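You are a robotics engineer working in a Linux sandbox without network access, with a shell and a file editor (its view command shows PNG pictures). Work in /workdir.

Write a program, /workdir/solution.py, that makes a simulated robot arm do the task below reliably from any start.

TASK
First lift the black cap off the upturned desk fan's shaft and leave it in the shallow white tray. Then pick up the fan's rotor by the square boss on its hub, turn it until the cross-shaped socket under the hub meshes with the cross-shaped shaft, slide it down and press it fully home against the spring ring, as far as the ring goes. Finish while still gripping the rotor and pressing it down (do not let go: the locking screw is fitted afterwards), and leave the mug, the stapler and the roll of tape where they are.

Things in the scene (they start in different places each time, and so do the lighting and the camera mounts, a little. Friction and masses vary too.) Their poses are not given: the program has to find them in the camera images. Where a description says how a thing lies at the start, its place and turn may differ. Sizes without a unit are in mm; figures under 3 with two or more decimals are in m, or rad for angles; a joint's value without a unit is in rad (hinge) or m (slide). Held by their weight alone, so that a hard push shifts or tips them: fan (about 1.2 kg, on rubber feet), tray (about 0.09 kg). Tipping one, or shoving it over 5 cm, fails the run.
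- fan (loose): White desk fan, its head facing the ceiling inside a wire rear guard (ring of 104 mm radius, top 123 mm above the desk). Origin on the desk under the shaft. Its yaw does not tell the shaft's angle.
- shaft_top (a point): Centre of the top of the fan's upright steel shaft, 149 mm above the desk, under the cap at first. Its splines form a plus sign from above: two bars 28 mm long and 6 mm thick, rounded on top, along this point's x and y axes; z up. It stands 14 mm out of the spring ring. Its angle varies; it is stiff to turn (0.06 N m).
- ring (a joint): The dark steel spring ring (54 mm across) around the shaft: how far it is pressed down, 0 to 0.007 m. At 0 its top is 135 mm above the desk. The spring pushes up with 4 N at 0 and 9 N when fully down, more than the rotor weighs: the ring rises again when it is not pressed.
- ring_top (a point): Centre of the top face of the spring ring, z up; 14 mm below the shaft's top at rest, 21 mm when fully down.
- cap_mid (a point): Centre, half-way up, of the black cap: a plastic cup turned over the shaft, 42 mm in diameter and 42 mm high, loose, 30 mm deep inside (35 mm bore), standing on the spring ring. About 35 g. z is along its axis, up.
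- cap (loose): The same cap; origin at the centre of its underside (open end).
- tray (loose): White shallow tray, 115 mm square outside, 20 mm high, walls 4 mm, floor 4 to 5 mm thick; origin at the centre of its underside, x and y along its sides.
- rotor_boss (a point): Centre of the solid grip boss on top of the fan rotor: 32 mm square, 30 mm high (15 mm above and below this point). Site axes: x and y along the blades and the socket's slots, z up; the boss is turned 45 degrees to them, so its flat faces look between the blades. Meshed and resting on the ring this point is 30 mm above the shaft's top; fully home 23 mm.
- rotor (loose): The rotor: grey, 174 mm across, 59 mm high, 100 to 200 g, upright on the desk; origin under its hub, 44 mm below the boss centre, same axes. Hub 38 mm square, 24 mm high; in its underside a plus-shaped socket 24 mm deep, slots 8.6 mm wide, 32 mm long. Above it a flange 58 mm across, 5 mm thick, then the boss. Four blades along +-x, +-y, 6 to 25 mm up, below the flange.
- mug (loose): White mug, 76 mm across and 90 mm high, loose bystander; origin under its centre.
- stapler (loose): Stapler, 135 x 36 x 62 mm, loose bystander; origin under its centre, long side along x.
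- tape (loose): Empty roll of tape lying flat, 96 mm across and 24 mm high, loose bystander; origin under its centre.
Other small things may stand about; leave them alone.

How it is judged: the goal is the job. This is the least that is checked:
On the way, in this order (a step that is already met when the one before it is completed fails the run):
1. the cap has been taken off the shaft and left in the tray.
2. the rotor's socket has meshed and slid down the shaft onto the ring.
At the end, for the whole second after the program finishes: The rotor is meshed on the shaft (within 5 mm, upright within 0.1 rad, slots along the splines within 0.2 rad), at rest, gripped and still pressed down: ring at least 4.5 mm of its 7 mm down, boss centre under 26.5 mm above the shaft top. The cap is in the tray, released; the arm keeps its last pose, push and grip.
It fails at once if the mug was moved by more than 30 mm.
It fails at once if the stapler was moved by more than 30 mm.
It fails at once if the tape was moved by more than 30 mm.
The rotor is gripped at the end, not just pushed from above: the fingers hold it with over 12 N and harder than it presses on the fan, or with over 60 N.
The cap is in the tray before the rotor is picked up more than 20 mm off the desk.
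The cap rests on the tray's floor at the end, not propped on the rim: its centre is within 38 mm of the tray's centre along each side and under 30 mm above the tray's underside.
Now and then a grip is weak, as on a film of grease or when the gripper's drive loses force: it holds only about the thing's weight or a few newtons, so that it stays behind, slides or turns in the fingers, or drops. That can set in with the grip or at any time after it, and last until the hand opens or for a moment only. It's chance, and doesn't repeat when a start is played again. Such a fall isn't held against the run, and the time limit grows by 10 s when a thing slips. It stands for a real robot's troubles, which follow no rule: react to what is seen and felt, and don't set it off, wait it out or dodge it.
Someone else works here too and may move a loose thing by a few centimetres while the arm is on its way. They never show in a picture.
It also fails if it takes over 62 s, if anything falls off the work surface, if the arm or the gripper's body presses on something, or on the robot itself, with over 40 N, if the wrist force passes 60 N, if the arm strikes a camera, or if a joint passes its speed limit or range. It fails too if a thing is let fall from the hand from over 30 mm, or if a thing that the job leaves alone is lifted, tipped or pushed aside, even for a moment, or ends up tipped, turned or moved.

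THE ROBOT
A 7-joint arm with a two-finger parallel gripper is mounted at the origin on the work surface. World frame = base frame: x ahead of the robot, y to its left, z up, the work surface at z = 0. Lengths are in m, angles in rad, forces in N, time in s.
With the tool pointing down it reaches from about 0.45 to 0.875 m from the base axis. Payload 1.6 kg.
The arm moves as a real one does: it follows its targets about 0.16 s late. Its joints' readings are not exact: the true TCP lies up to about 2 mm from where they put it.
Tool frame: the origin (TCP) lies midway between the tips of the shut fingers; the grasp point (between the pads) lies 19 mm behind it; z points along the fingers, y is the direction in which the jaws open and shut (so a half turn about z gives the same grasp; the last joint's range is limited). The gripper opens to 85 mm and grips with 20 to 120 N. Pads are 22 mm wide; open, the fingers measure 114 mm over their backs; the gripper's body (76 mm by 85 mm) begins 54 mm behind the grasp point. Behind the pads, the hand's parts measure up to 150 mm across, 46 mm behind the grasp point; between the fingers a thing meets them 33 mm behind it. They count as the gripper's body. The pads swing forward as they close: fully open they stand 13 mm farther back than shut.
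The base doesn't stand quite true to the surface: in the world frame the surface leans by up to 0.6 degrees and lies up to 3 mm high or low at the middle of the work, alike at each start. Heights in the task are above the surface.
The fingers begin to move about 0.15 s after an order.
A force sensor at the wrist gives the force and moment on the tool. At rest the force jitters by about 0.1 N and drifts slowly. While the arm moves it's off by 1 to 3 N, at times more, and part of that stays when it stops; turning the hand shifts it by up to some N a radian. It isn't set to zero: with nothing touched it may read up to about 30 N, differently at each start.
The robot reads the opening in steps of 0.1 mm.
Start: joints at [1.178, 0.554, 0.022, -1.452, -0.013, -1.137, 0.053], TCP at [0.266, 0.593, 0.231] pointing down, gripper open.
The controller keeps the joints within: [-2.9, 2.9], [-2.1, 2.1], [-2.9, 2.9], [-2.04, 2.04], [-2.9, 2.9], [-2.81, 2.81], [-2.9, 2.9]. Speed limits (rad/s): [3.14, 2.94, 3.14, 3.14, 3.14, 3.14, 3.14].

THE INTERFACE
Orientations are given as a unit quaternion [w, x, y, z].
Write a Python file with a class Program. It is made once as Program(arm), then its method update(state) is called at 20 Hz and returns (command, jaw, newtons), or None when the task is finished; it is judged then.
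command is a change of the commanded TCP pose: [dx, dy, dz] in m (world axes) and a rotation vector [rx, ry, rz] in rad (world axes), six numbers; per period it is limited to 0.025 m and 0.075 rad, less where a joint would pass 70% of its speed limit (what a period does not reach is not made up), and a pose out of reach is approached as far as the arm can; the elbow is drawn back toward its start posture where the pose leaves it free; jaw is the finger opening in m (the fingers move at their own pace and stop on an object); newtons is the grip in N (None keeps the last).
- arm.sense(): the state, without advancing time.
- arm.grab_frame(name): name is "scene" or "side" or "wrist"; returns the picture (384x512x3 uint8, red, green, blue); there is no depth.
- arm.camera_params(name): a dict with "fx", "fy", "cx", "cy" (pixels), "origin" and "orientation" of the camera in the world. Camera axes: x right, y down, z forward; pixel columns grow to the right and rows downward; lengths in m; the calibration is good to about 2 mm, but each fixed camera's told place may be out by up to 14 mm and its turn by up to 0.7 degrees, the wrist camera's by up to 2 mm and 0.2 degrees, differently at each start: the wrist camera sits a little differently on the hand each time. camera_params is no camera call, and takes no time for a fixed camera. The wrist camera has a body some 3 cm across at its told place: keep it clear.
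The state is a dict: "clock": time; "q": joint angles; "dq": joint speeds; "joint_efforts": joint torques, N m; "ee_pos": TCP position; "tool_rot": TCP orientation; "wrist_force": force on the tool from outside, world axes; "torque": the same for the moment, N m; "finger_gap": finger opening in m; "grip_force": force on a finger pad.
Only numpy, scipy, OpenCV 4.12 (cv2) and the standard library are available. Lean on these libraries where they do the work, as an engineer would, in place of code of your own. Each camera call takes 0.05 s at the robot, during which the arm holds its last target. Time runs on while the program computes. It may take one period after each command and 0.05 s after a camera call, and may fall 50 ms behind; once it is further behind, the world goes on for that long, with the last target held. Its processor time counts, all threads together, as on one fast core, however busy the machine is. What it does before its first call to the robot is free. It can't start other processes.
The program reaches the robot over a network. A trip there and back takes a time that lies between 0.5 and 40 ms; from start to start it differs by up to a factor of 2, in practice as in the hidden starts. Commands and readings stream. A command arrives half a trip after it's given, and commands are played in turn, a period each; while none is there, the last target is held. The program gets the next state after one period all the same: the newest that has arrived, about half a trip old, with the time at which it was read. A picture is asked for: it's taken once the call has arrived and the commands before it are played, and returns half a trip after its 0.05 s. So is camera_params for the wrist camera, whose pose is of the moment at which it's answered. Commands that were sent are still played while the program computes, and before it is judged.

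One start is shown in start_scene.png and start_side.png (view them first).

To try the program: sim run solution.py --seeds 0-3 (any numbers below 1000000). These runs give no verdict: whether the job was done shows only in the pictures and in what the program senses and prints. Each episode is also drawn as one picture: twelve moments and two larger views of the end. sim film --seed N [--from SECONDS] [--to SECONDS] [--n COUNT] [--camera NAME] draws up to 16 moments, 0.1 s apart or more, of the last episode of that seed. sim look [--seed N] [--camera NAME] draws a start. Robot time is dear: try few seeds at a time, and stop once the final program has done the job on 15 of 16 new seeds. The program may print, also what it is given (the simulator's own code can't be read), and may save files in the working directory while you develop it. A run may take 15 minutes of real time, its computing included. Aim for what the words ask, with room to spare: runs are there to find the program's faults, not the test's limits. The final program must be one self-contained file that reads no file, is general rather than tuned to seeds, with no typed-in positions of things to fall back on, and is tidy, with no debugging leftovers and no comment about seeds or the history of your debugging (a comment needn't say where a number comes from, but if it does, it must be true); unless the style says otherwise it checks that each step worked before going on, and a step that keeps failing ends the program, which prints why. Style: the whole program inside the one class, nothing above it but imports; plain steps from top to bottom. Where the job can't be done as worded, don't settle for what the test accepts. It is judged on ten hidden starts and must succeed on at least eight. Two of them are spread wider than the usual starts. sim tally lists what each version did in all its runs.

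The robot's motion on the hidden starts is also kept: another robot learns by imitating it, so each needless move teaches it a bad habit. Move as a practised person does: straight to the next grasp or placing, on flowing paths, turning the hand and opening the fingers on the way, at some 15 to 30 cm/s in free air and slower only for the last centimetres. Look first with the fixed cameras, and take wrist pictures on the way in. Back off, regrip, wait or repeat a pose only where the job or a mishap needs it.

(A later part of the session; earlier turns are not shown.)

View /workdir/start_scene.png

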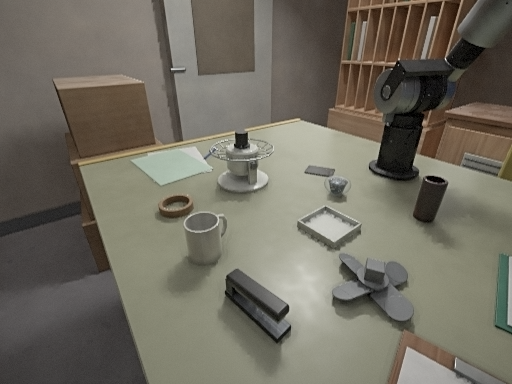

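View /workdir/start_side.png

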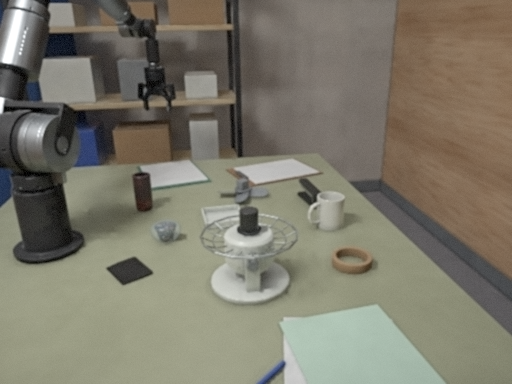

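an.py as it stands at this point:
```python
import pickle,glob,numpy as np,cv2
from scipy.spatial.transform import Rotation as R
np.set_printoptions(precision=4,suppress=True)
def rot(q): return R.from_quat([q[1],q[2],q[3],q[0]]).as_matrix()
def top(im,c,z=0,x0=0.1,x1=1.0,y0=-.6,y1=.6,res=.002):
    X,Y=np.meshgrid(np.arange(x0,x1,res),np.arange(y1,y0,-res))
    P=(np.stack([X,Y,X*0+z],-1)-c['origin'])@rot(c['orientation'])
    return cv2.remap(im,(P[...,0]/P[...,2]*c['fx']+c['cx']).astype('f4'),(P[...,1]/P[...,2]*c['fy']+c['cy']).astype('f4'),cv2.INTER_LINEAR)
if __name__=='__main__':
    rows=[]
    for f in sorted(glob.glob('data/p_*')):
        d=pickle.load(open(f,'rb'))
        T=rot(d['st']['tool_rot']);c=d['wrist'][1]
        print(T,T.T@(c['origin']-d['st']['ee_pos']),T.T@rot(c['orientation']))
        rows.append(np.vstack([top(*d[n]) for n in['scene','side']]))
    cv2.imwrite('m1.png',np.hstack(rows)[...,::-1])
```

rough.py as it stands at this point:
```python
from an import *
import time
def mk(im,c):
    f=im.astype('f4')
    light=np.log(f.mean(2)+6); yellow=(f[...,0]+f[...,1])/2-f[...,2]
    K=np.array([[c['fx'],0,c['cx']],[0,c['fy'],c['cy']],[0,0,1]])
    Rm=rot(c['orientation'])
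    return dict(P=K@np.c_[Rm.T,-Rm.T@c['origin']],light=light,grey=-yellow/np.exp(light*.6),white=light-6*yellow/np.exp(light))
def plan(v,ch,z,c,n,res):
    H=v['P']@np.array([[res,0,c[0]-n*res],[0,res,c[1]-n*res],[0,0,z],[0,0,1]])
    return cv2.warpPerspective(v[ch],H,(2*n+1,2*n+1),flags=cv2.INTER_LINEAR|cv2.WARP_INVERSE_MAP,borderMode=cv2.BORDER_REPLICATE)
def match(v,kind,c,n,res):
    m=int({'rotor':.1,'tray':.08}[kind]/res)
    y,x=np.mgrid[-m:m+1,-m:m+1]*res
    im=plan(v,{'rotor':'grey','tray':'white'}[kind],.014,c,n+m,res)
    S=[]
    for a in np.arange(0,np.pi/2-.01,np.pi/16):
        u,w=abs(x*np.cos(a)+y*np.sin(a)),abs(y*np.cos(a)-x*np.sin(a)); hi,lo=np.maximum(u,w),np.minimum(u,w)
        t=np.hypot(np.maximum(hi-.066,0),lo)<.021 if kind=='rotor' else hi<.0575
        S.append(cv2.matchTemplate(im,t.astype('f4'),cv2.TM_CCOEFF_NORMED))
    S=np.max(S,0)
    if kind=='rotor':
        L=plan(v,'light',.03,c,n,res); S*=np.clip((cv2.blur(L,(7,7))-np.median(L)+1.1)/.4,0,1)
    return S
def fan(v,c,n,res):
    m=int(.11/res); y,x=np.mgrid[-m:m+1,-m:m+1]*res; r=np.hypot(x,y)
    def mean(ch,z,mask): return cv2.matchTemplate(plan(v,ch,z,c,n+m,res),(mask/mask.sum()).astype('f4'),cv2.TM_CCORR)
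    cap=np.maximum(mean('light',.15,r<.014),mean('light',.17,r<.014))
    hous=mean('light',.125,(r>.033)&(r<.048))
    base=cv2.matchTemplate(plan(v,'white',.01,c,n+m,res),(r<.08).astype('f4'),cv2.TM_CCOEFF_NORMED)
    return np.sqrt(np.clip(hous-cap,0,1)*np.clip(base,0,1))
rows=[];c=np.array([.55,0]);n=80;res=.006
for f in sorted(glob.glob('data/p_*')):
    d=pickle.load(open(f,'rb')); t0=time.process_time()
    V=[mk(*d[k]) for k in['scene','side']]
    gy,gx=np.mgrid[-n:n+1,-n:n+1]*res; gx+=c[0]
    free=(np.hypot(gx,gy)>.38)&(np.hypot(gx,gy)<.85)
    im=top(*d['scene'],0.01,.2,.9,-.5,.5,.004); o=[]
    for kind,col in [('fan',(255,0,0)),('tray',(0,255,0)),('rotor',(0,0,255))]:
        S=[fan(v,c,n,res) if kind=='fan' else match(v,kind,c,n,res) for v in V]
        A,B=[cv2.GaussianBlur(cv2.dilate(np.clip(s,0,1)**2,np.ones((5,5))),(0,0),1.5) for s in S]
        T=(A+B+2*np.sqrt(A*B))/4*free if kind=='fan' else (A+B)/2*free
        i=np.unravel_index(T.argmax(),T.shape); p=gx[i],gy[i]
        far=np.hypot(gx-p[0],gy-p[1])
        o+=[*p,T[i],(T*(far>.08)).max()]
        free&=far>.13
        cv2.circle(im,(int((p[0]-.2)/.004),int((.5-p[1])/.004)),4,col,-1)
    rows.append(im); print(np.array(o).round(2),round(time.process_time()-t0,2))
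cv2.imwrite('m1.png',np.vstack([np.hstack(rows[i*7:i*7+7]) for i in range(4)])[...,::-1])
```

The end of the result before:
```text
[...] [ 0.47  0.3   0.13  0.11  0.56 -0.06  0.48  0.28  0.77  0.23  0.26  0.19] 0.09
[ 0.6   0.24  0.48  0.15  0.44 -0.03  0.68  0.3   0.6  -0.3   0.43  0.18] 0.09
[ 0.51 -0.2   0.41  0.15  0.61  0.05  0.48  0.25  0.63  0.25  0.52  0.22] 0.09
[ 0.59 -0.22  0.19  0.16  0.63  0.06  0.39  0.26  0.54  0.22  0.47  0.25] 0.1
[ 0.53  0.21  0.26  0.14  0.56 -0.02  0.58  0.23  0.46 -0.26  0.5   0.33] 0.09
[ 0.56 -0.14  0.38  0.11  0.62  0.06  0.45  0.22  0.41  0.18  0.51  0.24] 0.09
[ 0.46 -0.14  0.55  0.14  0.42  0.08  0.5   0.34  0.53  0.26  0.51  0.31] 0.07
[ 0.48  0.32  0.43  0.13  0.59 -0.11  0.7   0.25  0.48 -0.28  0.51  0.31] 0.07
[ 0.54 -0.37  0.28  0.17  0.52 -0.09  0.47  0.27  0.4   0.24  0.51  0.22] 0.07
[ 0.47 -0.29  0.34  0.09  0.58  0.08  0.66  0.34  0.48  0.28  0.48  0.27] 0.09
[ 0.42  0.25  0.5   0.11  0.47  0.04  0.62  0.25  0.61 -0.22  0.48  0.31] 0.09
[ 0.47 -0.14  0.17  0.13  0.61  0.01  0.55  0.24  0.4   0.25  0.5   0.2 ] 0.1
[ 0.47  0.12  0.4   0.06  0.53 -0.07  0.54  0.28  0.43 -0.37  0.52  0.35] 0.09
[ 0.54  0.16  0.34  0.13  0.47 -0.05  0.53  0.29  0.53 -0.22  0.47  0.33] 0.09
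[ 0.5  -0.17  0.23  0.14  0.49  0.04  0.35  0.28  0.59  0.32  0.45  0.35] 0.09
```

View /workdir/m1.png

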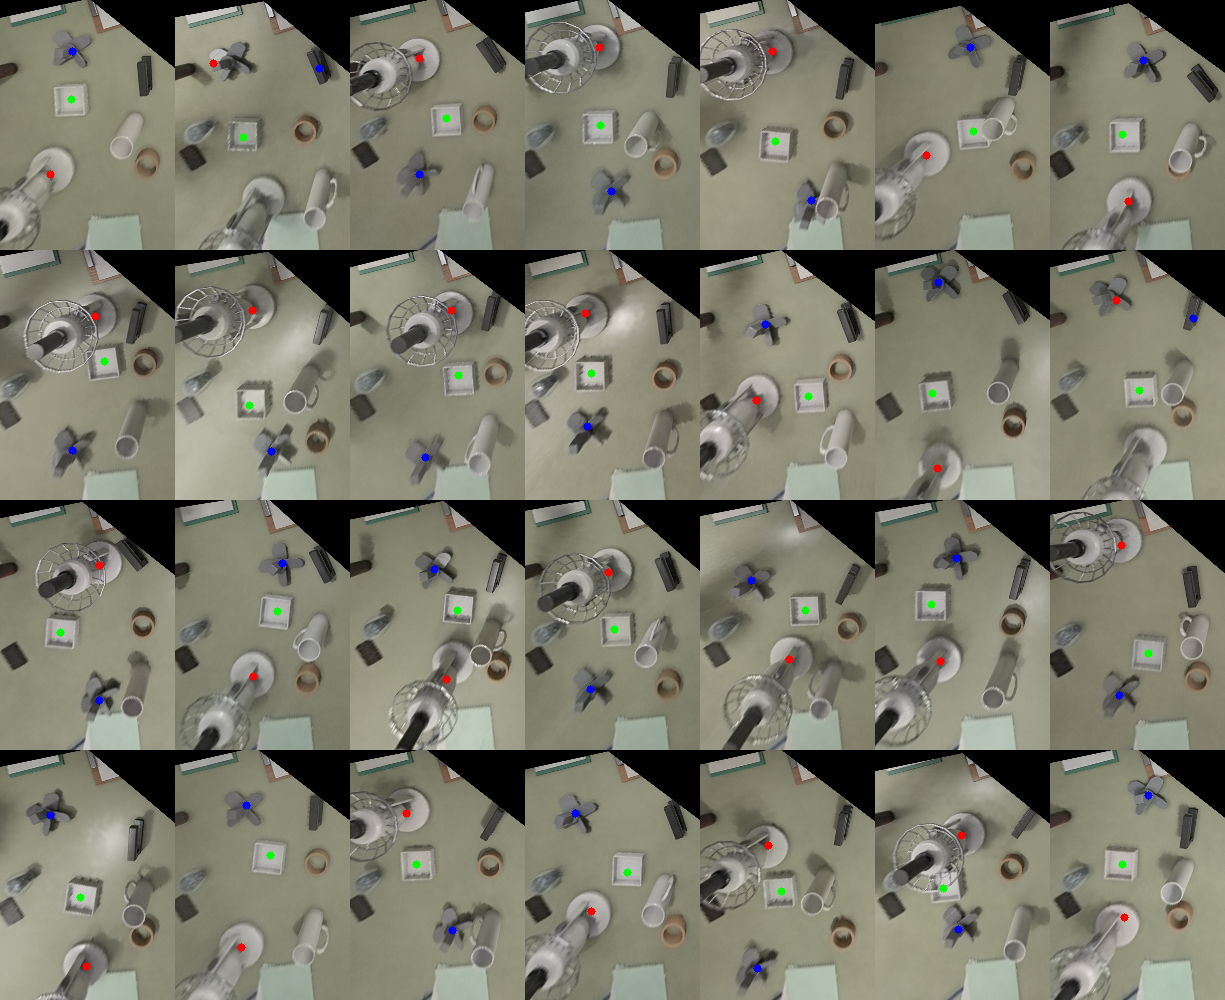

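```bash
cd /workdir; python3 - <<'E'
s=open('rough.py').read()
s=s.replace("return dict(P=","return dict(o=c['origin'],P=")
a=s.index("def fan");b=s.index("rows=[]")
s=s[:a]+'''def fan(v,c,n,res):
    g=np.mgrid[-n:n+1,-n:n+1][::-1].transpose(1,2,0)*res+c
    f=v['o'][:2]-g; f/=np.linalg.norm(f,axis=2,keepdims=True); l=f[...,::-1]*[-1,1]
    def at(ch,*pts):
        o=[]
        for a,b,z in pts:
            q=(g+a*f+b*l)@v['P'][:,:2].T+v['P'][:,2]*z+v['P'][:,3]
            o.append(cv2.remap(v[ch],(q[...,:2]/q[...,2:]).astype('f4'),None,cv2.INTER_LINEAR,borderMode=cv2.BORDER_REPLICATE))
        return np.array(o)
    cap=at('light',(0,0,.15),(0,0,.175),(0,.011,.163),(0,-.011,.163)).mean(0)
    c1=at('light',(.045,0,.12),(.02,.038,.122),(.02,-.038,.122)).min(0)-cap
    c2=at('light',(0,.036,.172),(0,-.036,.172),(-.02,0,.2)).min(0)-cap
    c3=at('white',(.05,.025,.01),(.05,-.025,.01),(0,.06,.01),(0,-.06,.01),(.045,0,.12)).mean(0)-np.median(at('white',(.13,0,0),(0,.115,0),(0,-.115,0),(.09,.08,0),(.09,-.08,0)),0)
    return np.cbrt(np.clip(c1,0,1)*np.clip(c2+.1,0,1)*np.clip(c3*2,0,1))
'''+s[b:]
open('rough.py','w').write(s)
E
python3 rough.py
```

View /workdir/m1.png

```text
[ 0.39 -0.2   0.77  0.4   0.48  0.1   0.51  0.28  0.49  0.29  0.47  0.33] 0.21
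[ 0.54 -0.32  0.61  0.2   0.47 -0.05  0.49  0.23  0.42  0.25  0.5   0.31] 0.19
[ 0.48  0.27  0.75  0.2   0.59  0.02  0.59  0.29  0.48 -0.2   0.46  0.29] 0.19
[ 0.51  0.32  0.51  0.2   0.5   0.    0.65  0.27  0.54 -0.26  0.52  0.36] 0.18
[ 0.48  0.28  0.6   0.49  0.5  -0.07  0.61  0.25  0.65 -0.3   0.37  0.29] 0.18
[ 0.4  -0.12  0.86  0.29  0.59 -0.02  0.66  0.24  0.58  0.31  0.44  0.27] 0.18
[ 0.51 -0.31  0.98  0.24  0.49 -0.04  0.41  0.29  0.57  0.26  0.53  0.36] 0.18
[ 0.59  0.24  0.41  0.14  0.62  0.05  0.57  0.28  0.49 -0.3   0.49  0.23] 0.18
[ 0.53  0.27  0.29  0.29  0.5  -0.12  0.44  0.28  0.59 -0.31  0.48  0.26] 0.18
[ 0.6   0.25  0.57  0.13  0.63  0.    0.66  0.24  0.5  -0.33  0.44  0.2 ] 0.18
[ 0.45  0.26  0.43  0.14  0.47  0.01  0.48  0.27  0.45 -0.2   0.47  0.3 ] 0.18
[ 0.42 -0.1   0.74  0.21  0.63 -0.08  0.62  0.31  0.46  0.2   0.42  0.33] 0.18
[ 0.45 -0.37  0.66  0.2   0.43 -0.07  0.43  0.26  0.45  0.37  0.32  0.22] 0.18
[ 0.56 -0.32  0.56  0.18  0.56 -0.06  0.48  0.28  0.45  0.31  0.45  0.26] 0.18
[ 0.6   0.25  0.89  0.29  0.44 -0.03  0.68  0.3   0.6  -0.3   0.43  0.18] 0.18
[ 0.51 -0.21  0.97  0.21  0.61  0.05  0.48  0.25  0.63  0.25  0.52  0.22] 0.18
[ 0.61 -0.16  0.71  0.25  0.63  0.06  0.39  0.26  0.54  0.22  0.47  0.25] 0.18
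[ 0.53  0.22  0.55  0.25  0.56 -0.02  0.58  0.23  0.46 -0.26  0.5   0.33] 0.18
[ 0.56 -0.13  0.92  0.19  0.62  0.06  0.45  0.22  0.41  0.18  0.51  0.24] 0.18
[ 0.45 -0.15  0.82  0.13  0.42  0.08  0.5   0.34  0.53  0.26  0.51  0.31] 0.18
[ 0.48  0.33  0.73  0.19  0.59 -0.11  0.7   0.25  0.48 -0.28  0.51  0.31] 0.18
[ 0.54 -0.37  0.96  0.21  0.52 -0.09  0.47  0.27  0.4   0.24  0.51  0.22] 0.18
[ 0.47 -0.29  0.67  0.14  0.58  0.08  0.66  0.34  0.48  0.28  0.48  0.27] 0.19
[ 0.42  0.26  0.79  0.3   0.47  0.04  0.62  0.25  0.61 -0.22  0.48  0.31] 0.18
[ 0.44 -0.19  0.66  0.32  0.61  0.01  0.55  0.24  0.4   0.25  0.5   0.2 ] 0.18
[ 0.46  0.11  0.81  0.21  0.53 -0.07  0.54  0.28  0.43 -0.37  0.52  0.35] 0.19
[ 0.54  0.16  0.6   0.38  0.47 -0.05  0.53  0.29  0.53 -0.22  0.47  0.33] 0.18
[ 0.45 -0.23  0.6   0.45  0.49  0.04  0.35  0.28  0.59  0.32  0.45  0.35] 0.19
```

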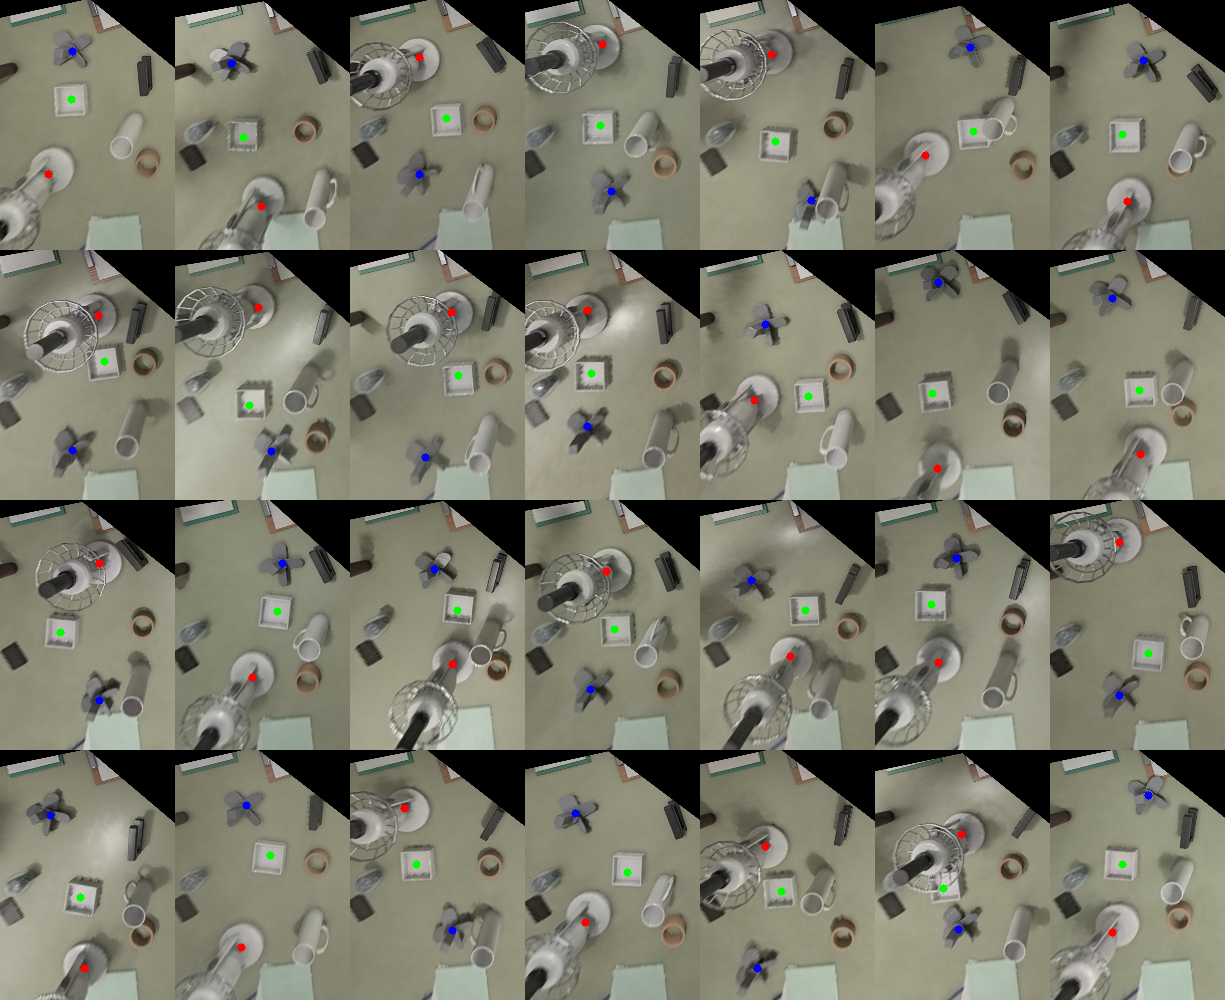

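```bash
cd /workdir; cat > kin.py <<'E'
from an import *
from scipy.optimize import least_squares
import itertools
log,pics=pickle.load(open('data/explore.pkl','rb'))
Q=np.array([l[0]['q'] for l in log]);P=np.array([l[0]['ee_pos'] for l in log]);O=np.array([rot(l[0]['tool_rot']) for l in log])
def frames(q,sg):
    M=np.eye(3);o=[]
    for a,s,x in zip('zyzyzyz',sg,q): M=M@R.from_euler(a,s*x).as_matrix();o.append(M)
    return o
best=min(((np.std([frames(q,sg)[-1].T@o for q,o in zip(Q[::20],O[::20])],0).sum(),sg) for sg in itertools.product([1,-1],repeat=7)))
print(best);sg=best[1]
A=np.vstack([np.hstack([np.eye(3)[:,2:]]+[frames(q,sg)[i][:,[0,2]] for i in(1,2,3,4,5)]) for q in Q])
x=np.linalg.lstsq(A,P.ravel(),rcond=1e-4)[0];print(x,np.std(A@x-P.ravel()))
E
python3 kin.py
```

```text
(np.float64(1.5385304772661048e-15), (1, 1, 1, -1, 1, -1, 1))
[ 2.4145 -0.0364  0.2981  0.0133  0.2981  0.1468  0.2296 -0.0693  0.2296
  0.0163  2.4388] 0.013801308066965853
```

```bash
cd /workdir; cat >> kin.py <<'E'
def row(q): F=frames(q,sg); return np.hstack([np.eye(3)]+[F[i] for i in range(7)])
A=np.vstack([row(q) for q in Q]);x=np.linalg.lstsq(A,P.ravel(),rcond=1e-5)[0];print(x.reshape(-1,3),np.std(A@x-P.ravel()))
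# smallest radius with elbow in plane / swung
for q3 in (0,.4,.8,1.2):
  o=[]
  for q2 in np.arange(-.2,1.1,.1):
    f=lambda w:(frames([0,q2,q3,-2.04,w[0],w[1],0],sg)[-1][:,2]-[0,0,-1])
    w=least_squares(f,[0,-.8]).x; p=row([0,q2,q3,-2.04,w[0],w[1],0])@x; o.append((round(float(np.hypot(*p[:2])),3),round(float(p[2]),2)))
  print(q3,o)
E
python3 kin.py
```

```text
(np.float64(1.5385304772661048e-15), (1, 1, 1, -1, 1, -1, 1))
[ 2.4145 -0.0364  0.2981  0.0133  0.2981  0.1468  0.2296 -0.0693  0.2296
  0.0163  2.4388] 0.013801308066965853
[[-0.      0.      0.1405]
 [-0.      0.0413  0.1405]
 [ 0.      0.0413  0.2558]
 [ 0.     -0.0322  0.2558]
 [-0.     -0.0322  0.2086]
 [-0.     -0.0229  0.2086]
 [-0.     -0.023   0.1543]
 [-0.     -0.      0.1543]] 5.002849502605061e-16
0 [(0.302, 0.36), (0.339, 0.33), (0.373, 0.3), (0.403, 0.26), (0.43, 0.21), (0.452, 0.17), (0.469, 0.12), (0.482, 0.08), (0.49, 0.03), (0.493, -0.02), (0.492, -0.07), (0.485, -0.12), (0.474, -0.17)]
0.4 [(0.337, 0.36), (0.373, 0.33), (0.406, 0.3), (0.436, 0.26), (0.463, 0.22), (0.486, 0.17), (0.505, 0.13), (0.52, 0.08), (0.532, 0.03), (0.54, -0.02), (0.544, -0.07), (0.544, -0.11), (0.54, -0.16)]
0.8 [(0.38, 0.35), (0.407, 0.32), (0.435, 0.3), (0.461, 0.26), (0.485, 0.23), (0.507, 0.19), (0.527, 0.15), (0.544, 0.11), (0.557, 0.07), (0.567, 0.02), (0.573, -0.02), (0.575, -0.07), (0.572, -0.11)]
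1.2 [(0.421, 0.33), (0.438, 0.31), (0.456, 0.3), (0.476, 0.27), (0.495, 0.25), (0.514, 0.22), (0.532, 0.19), (0.548, 0.16), (0.562, 0.13), (0.574, 0.09), (0.583, 0.06), (0.59, 0.02), (0.593, -0.02)]
```

```bash
cd /workdir; cat > fit.py <<'E'
from an import *
from scipy.optimize import least_squares
def mk(im,c):
    f=im.astype('f4')
    lum=f.mean(2); yellow=(f[...,0]+f[...,1])/2-f[...,2]
    K=np.array([[c['fx'],0,c['cx']],[0,c['fy'],c['cy']],[0,0,1]])
    Rm=rot(c['orientation'])
    return dict(im=im,o=c['origin'],P=K@np.c_[Rm.T,-Rm.T@c['origin']],lum=lum,yellow=yellow,tint=100*yellow/(lum+6))
def proj(v,p):
    q=p@v['P'][:,:3].T+v['P'][:,3]; return q[...,:2]/q[...,2:]
def edges(v,ch,p,n,reach):
    u=proj(v,p); d=proj(v,p+1e-3*n)-u
    t=proj(v,p+1e-3*np.cross(n,[0,0,1]))-u; t/=np.linalg.norm(t,axis=1)[:,None]; m=t[:,::-1]*[1,-1]; m*=np.sign((m*d).sum(1))[:,None]
    s=np.arange(-reach-1,reach+1.1,.5)
    pr=sum(cv2.remap(v[ch],(u[:,None]+m[:,None]*s[:,None]+k*t[:,None]).astype('f4'),None,cv2.INTER_CUBIC) for k in(-1,0,1))/3
    g=pr[:,4:]-pr[:,:-4]; i=g[:,1:-1].argmax(1)+1; k=np.arange(len(p)); a,b,c=g[k,i-1],g[k,i],g[k,i+1]
    off=s[2:-2][i]+.25*np.clip((a-c)/(a-2*b+c-1e-6),-1,1)
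    return u+m*off[:,None],m,b
def rotor(w=.021,c=.066,rt=.021,pitch=.4,t=.003,p2=.4):
    P=[];N=[];D=[]
    x=np.linspace(.034,.06,7);a=np.linspace(-1.3,1.3,13)
    p=np.vstack([np.c_[x,0*x+w,0*x],np.c_[x,0*x-w,0*x]]);n=np.vstack([np.tile([0,1,0],(7,1)),np.tile([0,-1,0],(7,1))])
    n2=np.c_[np.cos(a),np.sin(a),0*a]
    A=R.from_euler('x',pitch);B=R.from_euler('x',p2)
    p=np.vstack([A.apply(p),B.apply(n2*rt+[c,0,0])])+[0,0,.0155];n=np.vstack([A.apply(n),B.apply(n2)]);d=np.vstack([np.tile(A.apply([0,0,t/2]),(14,1)),np.tile(B.apply([0,0,t/2]),(13,1))])
    return [np.vstack([R.from_euler('z',k*np.pi/2).apply(q) for k in range(4)]) for q in(p,n,d)]
def place(v,model,x):
    Rm=R.from_euler('z',x[3]);p,n,d=[Rm.apply(q) for q in model];p=p+x[:3]
    return p-d*np.sign(((v['o']-p)*n).sum(1))[:,None],n
if __name__=='__main__':
    log,pics=pickle.load(open('data/explore.pkl','rb'))
    V=[mk(*pics[i][1:3]) for i in(14,15)]
    for sg in (1,-1):
        x=np.array([.55,-.262,0,.72]);sh=np.array([.021,.066,.021,.4*sg,.003,.4*sg])
        for reach in(14,8,4,3,2):
            E=[edges(v,'tint',*place(v,rotor(*sh),x),reach) for v in V]
            def res(y,s=None):
                return np.hstack([((proj(v,place(v,rotor(*(y[4:] if len(y)>4 else sh)),y[:4])[0])-e[0])*e[1]).sum(1) for v,e in zip(V,E)])
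            r=least_squares(res,np.r_[x,sh] if reach<5 else x,loss='cauchy',f_scale=reach/6,x_scale='jac');x=r.x[:4]
            if reach<5: sh=r.x[4:]
        print(x,sh,np.median(abs(r.fun)))
        o=[]
        for v in V:
            im=cv2.resize(v['im'],None,fx=2,fy=2)
            for u in proj(v,place(v,rotor(*sh),x)[0]): cv2.circle(im,tuple(((u+.5)*2-.5).round().astype(int)),1,(255,0,0),-1)
            o.append(im[80:600,280:860])
        cv2.imwrite(f'r{sg}.png',np.hstack(o)[...,::-1])
    cv2.imwrite('m1.png',np.vstack([cv2.imread('r1.png'),cv2.imread('r-1.png')]))
E
python3 fit.py
```

View /workdir/m1.png

```text
[ 0.5507 -0.2529 -0.0052  0.7195] [0.0236 0.0644 0.0235 0.3265 0.001  0.3334] 0.3387790425252397
[ 0.5508 -0.2534 -0.0052  0.7374] [0.022  0.0666 0.0215 0.1866 0.0007 0.2133] 0.3956658003019773
```

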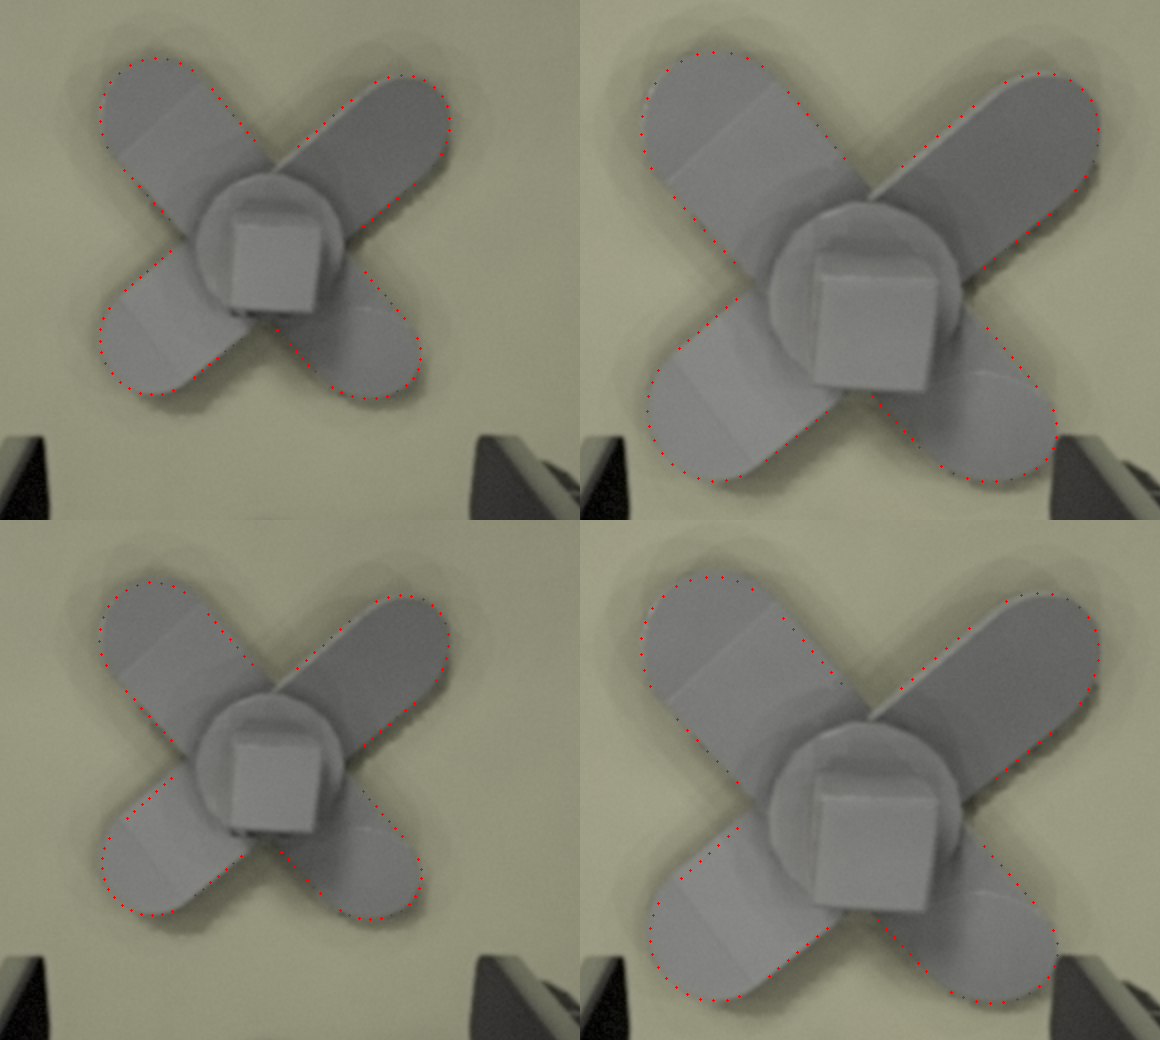

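```bash
cd /workdir; cat > solution.py <<'E'
from collections import deque
from types import SimpleNamespace

import cv2
import numpy as np
from scipy.optimize import least_squares
from scipy.spatial.transform import Rotation, Slerp


class Program:
    """Puts the fan's cap in the tray, then fits the rotor on the shaft and presses it home."""

    DT = 0.05
    QUARTER = np.pi / 2
    UP = np.array([0.0, 0.0, 1.0])
    RING_TOP, SHAFT_TOP, CAP_TOP = 0.135, 0.149, 0.177
    CAP_GRASP = 0.012
    ROTOR_GRASP = 0.033

    def __init__(self, arm):
        cv2.setNumThreads(1)
        self.arm = arm
        self.outlines = self.make_outlines()
        self.track = deque(maxlen=12)
        self.velocity = np.zeros(3)
        self.spin = 0.0
        self.jaw, self.newtons = 0.085, 30.0
        self.steps = self.job()

    def update(self, state):
        self.note(state)
        try:
            return next(self.steps, None)
        except RuntimeError as reason:
            print(f"Stopped: {reason}")
            return None

    def job(self):
        self.survey()
        side = np.sign(self.fan[1] - self.tray[1])
        yaw = np.arctan2(self.fan[1], self.fan[0]) + side * 0.6
        self.jaw = 0.072
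        cap = self.fan.copy()
        for height, leave in ((0.125, 0.03), (0.075, 0.015)):
            yield from self.move(cap + self.UP * height, yaw, leave=leave, then=0.1)
            cap = self.see_cap(self.look(), cap)
        self.fan = cap.copy()
        yield from self.move(cap + self.UP * self.CAP_GRASP, yaw, speed=0.15)
        self.jaw = 0.0
        yield from self.wait(0.6)
        self.look()
        yield from self.move(cap + self.UP * 0.085, yaw, speed=0.15, leave=0.03, then=0.12)
        over = self.tray + self.UP * 0.16
        yield from self.move(over, yaw, leave=np.linalg.norm(over - self.target) - 0.08)
        self.look()
        yield from self.move(over, yaw, leave=0.04, then=0.15)
        yield from self.move(self.tray + self.UP * 0.12, yaw, leave=0.015, then=0.12)
        self.tray = self.see_flat("tray", self.look(), self.tray)[0]
        yield from self.move(self.tray + self.UP * 0.06, yaw, leave=0.015, then=0.1)
        self.tray = self.see_flat("tray", self.look(), self.tray)[0]
        yield from self.move(self.tray + self.UP * (0.007 + self.CAP_GRASP), yaw, speed=0.1)
        yield from self.wait(0.15)
        self.jaw = 0.06
        yield from self.wait(0.3)
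        yield from self.move(self.tray + self.UP * 0.14, yaw, leave=0.04, then=0.15)
        self.look()
        rotor, turn = self.rotor, self.rotor_yaw
        prefer = np.arctan2(rotor[1], rotor[0]) + side * 0.8
        for height, leave in ((0.15, 0.04), (0.085, 0.015)):
            yaw = self.nearest(turn + np.pi / 4, prefer)
            yield from self.move(rotor + self.UP * height, yaw, leave=leave, then=0.1)
            rotor, turn = self.see_flat("rotor", self.look(), rotor)
            prefer = yaw
        yaw = self.nearest(turn + np.pi / 4, prefer)
        yield from self.move(rotor + self.UP * self.ROTOR_GRASP, yaw, speed=0.1)
        self.jaw, self.newtons = 0.0, 80.0
        yield from self.wait(0.6)
        self.look()
        yield from self.move(rotor + self.UP * 0.22, yaw, leave=0.08, then=0.2)
        self.look()
        yaw = np.arctan2(self.fan[1], self.fan[0]) + side * 0.8
        ahead = np.array([np.cos(yaw), np.sin(yaw), 0])
        yield from self.move(self.fan + self.UP * 0.10 - ahead * 0.06, yaw, leave=0.02, then=0.1)
        for back, up in ((0.04, 0.085), (0.02, 0.07), (0.0, 0.06)):
            yield from self.move(self.fan + self.UP * up - ahead * back, yaw, leave=0.005, then=0.1)
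            self.look()
        yield from self.wait(0.4)
        self.look()
        zero = self.force[2]
        while self.force[2] - zero < 4 and self.target[2] > 0.15:
            yield self.command(-self.UP * 0.0005)
        yield from self.wait(0.6)
        self.look()

    # ------------------------------------------------------------------ motion

    def note(self, state):
        self.state = state
        self.tcp = np.array(state["ee_pos"])
        self.force = np.array(state["wrist_force"])
        self.hand = self.rotation(state["tool_rot"])
        if not self.track or state["clock"] > self.track[-1][0]:
            self.track.append((state["clock"], self.tcp, self.hand))

    def command(self, shift, turn=0.0):
        self.target = self.target + shift
        self.yaw += turn
        return np.r_[shift, 0.0, 0.0, turn], self.jaw, self.newtons

    def wait(self, seconds):
        self.velocity, self.spin = np.zeros(3), 0.0
        for _ in range(round(seconds / self.DT)):
            yield self.command(np.zeros(3))

    def move(self, goal, yaw, speed=0.28, leave=0.0, then=0.0):
        for _ in range(200):
            way, turn = goal - self.target, yaw - self.yaw
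            distance = np.linalg.norm(way)
            if leave and distance <= leave:
                return
            if distance < 0.001 and abs(turn) < 0.01:
                self.velocity, self.spin = np.zeros(3), 0.0
                yield self.command(way, turn)
                return
            pace = min(speed, np.sqrt(then**2 + 0.8 * (distance - leave)), distance / 0.08)
            wanted = way * pace / max(distance, 1e-9)
            radius = np.hypot(*self.target[:2])
            if distance > 0.1:
                outward = np.r_[self.target[:2] / radius, 0]
                inward = 2.0 * (radius - min(0.45, np.hypot(*goal[:2])))
                wanted += outward * max(0.0, -wanted @ outward - max(inward, 0.0))
            change = wanted - self.velocity
            self.velocity = self.velocity + change * min(1.0, 0.045 / (np.linalg.norm(change) + 1e-9))
            rate = turn / max(0.2, 0.8 * (distance - leave) / max(pace, 0.05))
            self.spin += np.clip(np.clip(rate, -1.2, 1.2) - self.spin, -0.25, 0.25)
            yield self.command(self.velocity * self.DT, self.spin * self.DT)
        raise RuntimeError("a move did not end")

    def nearest(self, angle, to):
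        return angle + self.QUARTER * np.round((to - angle) / self.QUARTER)

    # ------------------------------------------------------------------ pictures

    @staticmethod
    def rotation(quaternion):
        return Rotation.from_quat(np.roll(quaternion, -1))

    @staticmethod
    def make_view(picture, lens, origin, orientation):
        red, green, blue = cv2.split(picture.astype(np.float32))
        light, yellow = (red + green + blue) / 3 + 6, (red + green) / 2 - blue
        inner = np.array([[lens["fx"], 0, lens["cx"]], [0, lens["fy"], lens["cy"]], [0, 0, 1]])
        back = orientation.inv().as_matrix()
        log, tint = np.log(light), yellow / light
        return SimpleNamespace(origin=np.array(origin), matrix=inner @ np.c_[back, -back @ origin], light=log,
                               tint=tint, grey=-tint * light**0.4, white=log - 6 * tint)

    def look_fixed(self, name):
        lens = self.arm.camera_params(name)
        return self.make_view(self.arm.grab_frame(name), lens, lens["origin"], self.rotation(lens["orientation"]))

    def look(self):
        picture = self.arm.grab_frame("wrist")
        self.note(self.arm.sense())
        clocks, places, turns = zip(*self.track)
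        moment = np.clip(clocks[-1] - 0.05, clocks[0], clocks[-1])
        tcp = np.array([np.interp(moment, clocks, axis) for axis in np.transpose(places)])
        hand = Slerp(clocks, Rotation.concatenate(turns))(moment)
        view = self.make_view(picture, self.lens, tcp + hand.apply(self.eye_place), hand * self.eye_turn)
        view.tcp, view.hand = tcp, hand
        return view

    @staticmethod
    def project(view, points):
        pixels = points @ view.matrix[:, :3].T + view.matrix[:, 3]
        return pixels[..., :2] / pixels[..., 2:]

    @staticmethod
    def sample(image, pixels):
        return cv2.remap(image, pixels.astype(np.float32), None, cv2.INTER_LINEAR, borderMode=cv2.BORDER_REPLICATE)

    @staticmethod
    def grid(centre, cells, step):
        y, x = np.mgrid[-cells:cells + 1, -cells:cells + 1] * step
        return np.dstack([x, y, 0 * x]) + centre

    def match(self, kind, view, centre, cells, step):
        margin = int({"rotor": 0.1, "tray": 0.08}[kind] / step)
        pixels = self.project(view, self.grid(centre + 0.014 * self.UP, cells + margin, step))
        plan = self.sample(view.grey if kind == "rotor" else view.white, pixels)
        if hasattr(view, "tcp"):
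            hidden = (pixels[..., 1] > 250) | (abs(pixels - [256, 192]) > [256, 192]).any(2)
            plan[hidden] = np.median(plan)
        x, y, _ = self.grid(0, margin, step).transpose(2, 0, 1)
        angles = np.arange(8) * self.QUARTER / 8
        scores = []
        for angle in angles:
            across, along = np.sort(np.abs([x * np.cos(angle) + y * np.sin(angle),
                                            y * np.cos(angle) - x * np.sin(angle)]), axis=0)
            shape = np.hypot(np.maximum(along - 0.064, 0), across) < 0.022 if kind == "rotor" else along < 0.0575
            scores.append(cv2.matchTemplate(plan, shape.astype(np.float32), cv2.TM_CCOEFF_NORMED))
        score = np.max(scores, 0)
        if kind == "rotor":
            light = self.sample(view.light, pixels[margin:-margin, margin:-margin])
            score *= np.clip((cv2.blur(light, (7, 7)) - np.median(light) + 1.1) / 0.4, 0, 1)
        return score, angles[np.argmax(scores, 0)]

    def match_fan(self, view, places):
        toward = (view.origin - places) * [1, 1, 0]
        toward /= np.linalg.norm(toward, axis=2, keepdims=True)
        aside = np.cross(self.UP, toward)

        def at(image, *spots):
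            return np.array([self.sample(image, self.project(view, places + (a * toward + b * aside + z * self.UP) / 1000))
                             for a, b, z in spots])

        cap = at(view.light, (0, 0, 150), (0, 0, 175), (0, 11, 163), (0, -11, 163)).mean(0)
        housing = at(view.light, (45, 0, 120), (20, 38, 122), (20, -38, 122)).min(0)
        around = at(view.light, (0, 36, 172), (0, -36, 172), (-20, 0, 200)).min(0)
        body = at(view.white, (50, 25, 10), (50, -25, 10), (0, 60, 10), (0, -60, 10), (45, 0, 120)).mean(0)
        desk = np.median(at(view.white, (130, 0, 0), (0, 115, 0), (0, -115, 0), (90, 80, 0), (90, -80, 0)), 0)
        return np.cbrt(np.clip([housing - cap, around - cap + 0.1, 2 * (body - desk)], 0, 1).prod(0))

    def survey(self):
        self.lens = self.arm.camera_params("wrist")
        self.eye_place = self.hand.inv().apply(self.lens["origin"] - self.tcp)
        self.eye_turn = self.hand.inv() * self.rotation(self.lens["orientation"])
        self.target = self.tcp
        self.yaw = np.arctan2(*self.hand.apply([1, 0, 0])[1::-1])
        views = [self.look_fixed(name) for name in ("scene", "side")]
        centre, cells, step = np.array([0.6, 0, 0]), 75, 0.006
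        places = self.grid(centre, cells, step)
        reach = np.linalg.norm(places, axis=2)
        free = (reach > 0.38) & (reach < 0.85)
        for kind in ("fan", "tray", "rotor"):
            found = [(self.match_fan(view, places), None) if kind == "fan" else self.match(kind, view, centre, cells, step)
                     for view in views]
            a, b = [cv2.GaussianBlur(cv2.dilate(np.clip(score, 0, 1)**2, np.ones((5, 5))), (0, 0), 1.5)
                    for score, _ in found]
            total = free * ((np.sqrt(a) + np.sqrt(b))**2 / 4 if kind == "fan" else (a + b) / 2)
            best = np.unravel_index(total.argmax(), total.shape)
            setattr(self, kind, places[best].copy())
            distance = np.linalg.norm(places - places[best], axis=2)
            free &= distance > 0.13
        score, angle = max(found, key=lambda pair: pair[0][distance < 0.03].max())
        self.rotor_yaw = angle.flat[np.argmax(score * (distance < 0.03))]
        self.fan[2] = self.RING_TOP

    def make_outlines(self):
        def circle(radius, count, span=np.pi):
            angles = (np.arange(count) + 0.5) / count * 2 * span - span
            normals = np.c_[np.cos(angles), np.sin(angles), 0 * angles]
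            return radius * normals, normals

        def fourfold(*parts):
            return [np.vstack([Rotation.from_euler("z", k * self.QUARTER).apply(part) for k in range(4)]) for part in parts]

        along = np.linspace(0.034, 0.060, 7)
        tip, tip_normals = circle(0.023, 13, 1.4)
        sides = np.repeat([[0, 1, 0], [0, -1, 0]], 7, axis=0)
        pitch = Rotation.from_euler("x", 0.35)
        blade = pitch.apply(np.vstack([np.outer(np.tile(along, 2), [1, 0, 0]) + 0.023 * sides, tip + [0.064, 0, 0.0]]) + [0, 0, 0.0015])
        wall = np.c_[np.full(15, 0.0575), np.linspace(-0.048, 0.048, 15), np.full(15, 0.02)]
        cap, cap_normals = circle(0.0208, 48)
        ring, ring_normals = circle(0.027, 60)
        return {
            "rotor": fourfold(blade + 0.0155 * self.UP, pitch.apply(np.vstack([sides, tip_normals])),
                              np.tile(pitch.apply([0, 0, -0.003]), (27, 1))),
            "tray": fourfold(wall, np.tile([1, 0, 0], (15, 1)), np.tile([0, 0, -0.02], (15, 1))),
            "cap": [cap + 0.042 * self.UP, cap_normals, 0 * cap],
            "ring": [ring, ring_normals, 0 * ring - 0.007 * self.UP],
        }

    def fit(self, kind, view, image, pose, spread, reaches, lowest=245):
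        points, normals, walls = self.outlines[kind]
        start, spread = np.array(pose, float), np.array(spread)
        free = spread > 0
        pose = start.copy()
        for reach in reaches:
            turn = Rotation.from_euler("xyz", pose[3:])
            facing = ((view.origin - pose[:3] - turn.apply(points)) * turn.apply(normals)).sum(1) > 0
            rim = points + walls * facing[:, None]
            world = turn.apply(rim) + pose[:3]
            pixels = self.project(view, world)
            along = self.project(view, world + 1e-3 * turn.apply(np.cross(self.UP, normals))) - pixels
            along /= np.linalg.norm(along, axis=1, keepdims=True)
            out = along[:, ::-1] * [-1, 1]
            offsets = np.arange(-reach - 1, reach + 1.1, 0.5)
            line = pixels[:, None] + out[:, None] * offsets[:, None]
            profile = sum(self.sample(image, line + k * along[:, None]) for k in (-1, 0, 1)) / 3
            rise = profile[:, 4:] - profile[:, :-4]
            peak = rise[:, 1:-1].argmax(1) + 1
            before, top, after = (rise[np.arange(len(peak)), peak + k] for k in (-1, 0, 1))
            shift = offsets[peak + 2] + 0.25 * np.clip((before - after) / (before - 2 * top + after - 1e-9), -1, 1)
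            edge = pixels + out * shift[:, None]
            seen = (pixels > 3).all(1) & (pixels < [508, lowest]).all(1)
            if seen.sum() < 12:
                return pose, 0.0
            weight = seen * np.clip(top / max(np.percentile(top[seen], 60), 0.03), 0, 1)

            def misfit(change):
                trial = start.copy()
                trial[free] += change * spread[free]
                moved = self.project(view, Rotation.from_euler("xyz", trial[3:]).apply(rim) + trial[:3])
                return ((moved - edge) * out).sum(1)

            change = least_squares(lambda c: np.r_[weight * misfit(c), 0.3 * c], (pose - start)[free] / spread[free],
                                   loss="cauchy", f_scale=reach / 5, max_nfev=8, ftol=1e-3).x
            pose[free] = start[free] + change * spread[free]
        return pose, np.mean(((abs(misfit(change)) < 1) & (weight > 0.3))[seen])

    def see_flat(self, kind, view, near):
        score, angle = self.match(kind, view, near, 22, 0.004)
        best = np.unravel_index(score.argmax(), score.shape)
        start = np.r_[self.grid(near, 22, 0.004)[best], 0, 0, angle[best]]
        image = view.tint if kind == "rotor" else -view.white
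        pose, share = self.fit(kind, view, image, start, [0.01, 0.01, 0.004, 0, 0, 0.2], (12, 5, 2))
        return pose[:3], pose[5]

    def see_cap(self, view, near):
        step = 0.002
        radius = np.linalg.norm(self.grid(0, 16, step), axis=2)
        plan = self.sample(view.light, self.project(view, self.grid(near + 0.042 * self.UP, 45 + 16, step)))
        score = cv2.matchTemplate(plan, (radius > 0.021).astype(np.float32), cv2.TM_CCOEFF_NORMED)
        start = self.grid(near, 45, step)[np.unravel_index(score.argmax(), score.shape)]
        pose, share = self.fit("cap", view, view.light, np.r_[start, 0, 0, 0], [0.01, 0.01, 0.002, 0, 0, 0], (10, 4, 2))
        return pose[:3]
E
cat > devtail.py <<'E'

import pickle as _p, time as _t, os as _os
_Base=Program
class _Arm:
    def __init__(s,a): s.a=a; s.frames=[]
    def grab_frame(s,n):
        f=s.a.grab_frame(n); s.frames.append((n,f)); return f
    def __getattr__(s,k): return getattr(s.a,k)
class Program(_Base):
    def __init__(s,arm):
        s.L=dict(log=[],views=[],fits=[],fixed=[]); super().__init__(_Arm(arm))
    def update(s,st):
        c=super().update(st)
        s.L['log'].append((st,s.target.copy(),s.yaw,s.jaw))
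        if c is None or st['clock']>60: s.dump()
        elif len(s.L['log'])%100==0 and 0: s.dump()
        return c
    def dump(s):
        s.L['eye']=(s.eye_place,s.eye_turn.as_quat(),s.lens)
        key='%.4f'%abs(s.L['fixed'][0][1]['origin'][0])
        _p.dump(s.L,open(f'data/run_{key}.pkl','wb')); print('log',key)
    def look_fixed(s,n):
        v=super().look_fixed(n); s.L['fixed'].append((s.arm.frames[-1][1],s.arm.camera_params(n))); v.idx=-1; return v
    def look(s,*a,**k):
        v=super().look(*a,**k); v.idx=len(s.L['views'])
        s.L['views'].append(dict(im=s.arm.frames[-1][1],t=s.state['clock'],tcp=v.tcp,hand=v.hand.as_quat(),track=[(t,p,r.as_quat()) for t,p,r in s.track],matrix=v.matrix,origin=v.origin)); return v
    def fit(s,kind,view,*a,**k):
        t=_t.process_time(); r=super().fit(kind,view,*a,**k)
        s.L['fits'].append((view.idx,kind,r[0].copy(),r[1]))
        print('%.2f v%d %s'%(s.state['clock'],view.idx,kind),(r[0]*1000)[:3].round(1),r[0][3:].round(3),'%.2f %dms'%(r[1],1000*(_t.process_time()-t))); return r
E
cat > run.sh <<'E'
cat solution.py devtail.py > dev.py; sim run dev.py --seeds $1
E
cat > show.py <<'E'
import sys
from an import *
from solution import Program
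L=pickle.load(open(f'data/run_{sys.argv[1]}.pkl','rb')); P=Program(None)
idx=eval(sys.argv[2]) if len(sys.argv)>2 else range(len(L['views']))
o=[]
for i in idx:
    v=L['views'][i]; im=v['im'].copy()
    for j,k,pose,sh in L['fits']:
        if j==i:
            q=(R.from_euler('xyz',pose[3:]).apply(P.outlines[k][0])+pose[:3])@v['matrix'][:,:3].T+v['matrix'][:,3]
            for u in q[:,:2]/q[:,2:]: cv2.circle(im,tuple(u.round().astype(int)),1,(255,0,0),-1)
    cv2.putText(im,'%d t=%.1f'%(i,v['t']),(5,20),0,.6,(255,255,0),2); o.append(im)
while len(o)%4: o.append(o[0]*0)
cv2.imwrite('m1.png',np.vstack([np.hstack(o[i:i+4]) for i in range(0,len(o),4)])[...,::-1])
E
cat > tl.py <<'E'
import sys
from an import *
L=pickle.load(open(f'data/run_{sys.argv[1]}.pkl','rb')); a,b=float(sys.argv[2]),float(sys.argv[3]); k=int(sys.argv[4]) if len(sys.argv)>4 else 1
f0=L['log'][0][0]['wrist_force'];t0=L['log'][0][0]['torque']
for st,p,y,j in L['log'][::k]:
    if a<=st['clock']<=b:
        T=rot(st['tool_rot'])
        print('%.2f'%st['clock'],(p*1e3).round(1),(st['ee_pos']*1e3).round(1),'%.3f %.3f'%(y,np.arctan2(T[1,0],T[0,0])),(st['wrist_force']-f0).round(1),(st['torque']-t0).round(2),'%.0f %.1f %.0f'%(j*1e3,st['finger_gap']*1e3,st['grip_force']))
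E
bash run.sh 0-1
```

```text
seed 0: ran (17.62 s)
  peaks (forces smoothed over 0.04 s; joint_speed as a share of its limit): {'wrist_N': 8.28, 'joint_speed': 0.22}
  printed:
    1.63 v0 cap [503.2 316.  131.8] [0. 0. 0.] 0.91 28ms
    2.04 v1 cap [502.8 316.1 131.4] [0. 0. 0.] 1.00 23ms
    5.78 v4 tray [510.5   3.5  -1.5] [0.    0.    0.021] 1.00 28ms
    6.19 v5 tray [510.8   4.2  -1.9] [0.   0.   0.02] 1.00 27ms
    9.03 v7 rotor [ 549.7 -251.    -3.7] [0.    0.    0.713] 0.90 24ms
    9.54 v8 rotor [ 550.  -249.8   -4.8] [0.   0.   0.72] 0.93 32ms
    log 0.9262
seed 1: ran (22.1 s, 0.05 s of it while the program computed)
  peaks (forces smoothed over 0.04 s; joint_speed as a share of its limit): {'wrist_N': 48.8, 'joint_speed': 0.2}
  printed:
    3.90 v0 cap [ 541.8 -325.4  155.2] [0. 0. 0.] 0.46 36ms
    4.22 v1 cap [ 543.4 -331.5  144.1] [0. 0. 0.] 0.67 32ms
    7.90 v4 tray [462.3 -41.5  -3. ] [ 0.     0.    -0.022] 1.00 28ms
    8.32 v5 tray [462.4 -42.9  -3.9] [ 0.     0.    -0.022] 1.00 28ms
    11.28 v7 rotor [413.5 259.4   0.6] [0.    0.    1.072] 0.88 36ms
    11.80 v8 rotor [4.129e+02 2.597e+02 3.000e-01] [0.    0.    1.077] 0.89 32ms
    log 0.9325
seed 0 drawn, picture: /workdir/pics/film_31_0.png
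seed 1 drawn, picture: /workdir/pics/film_31_1.png
2 run
```

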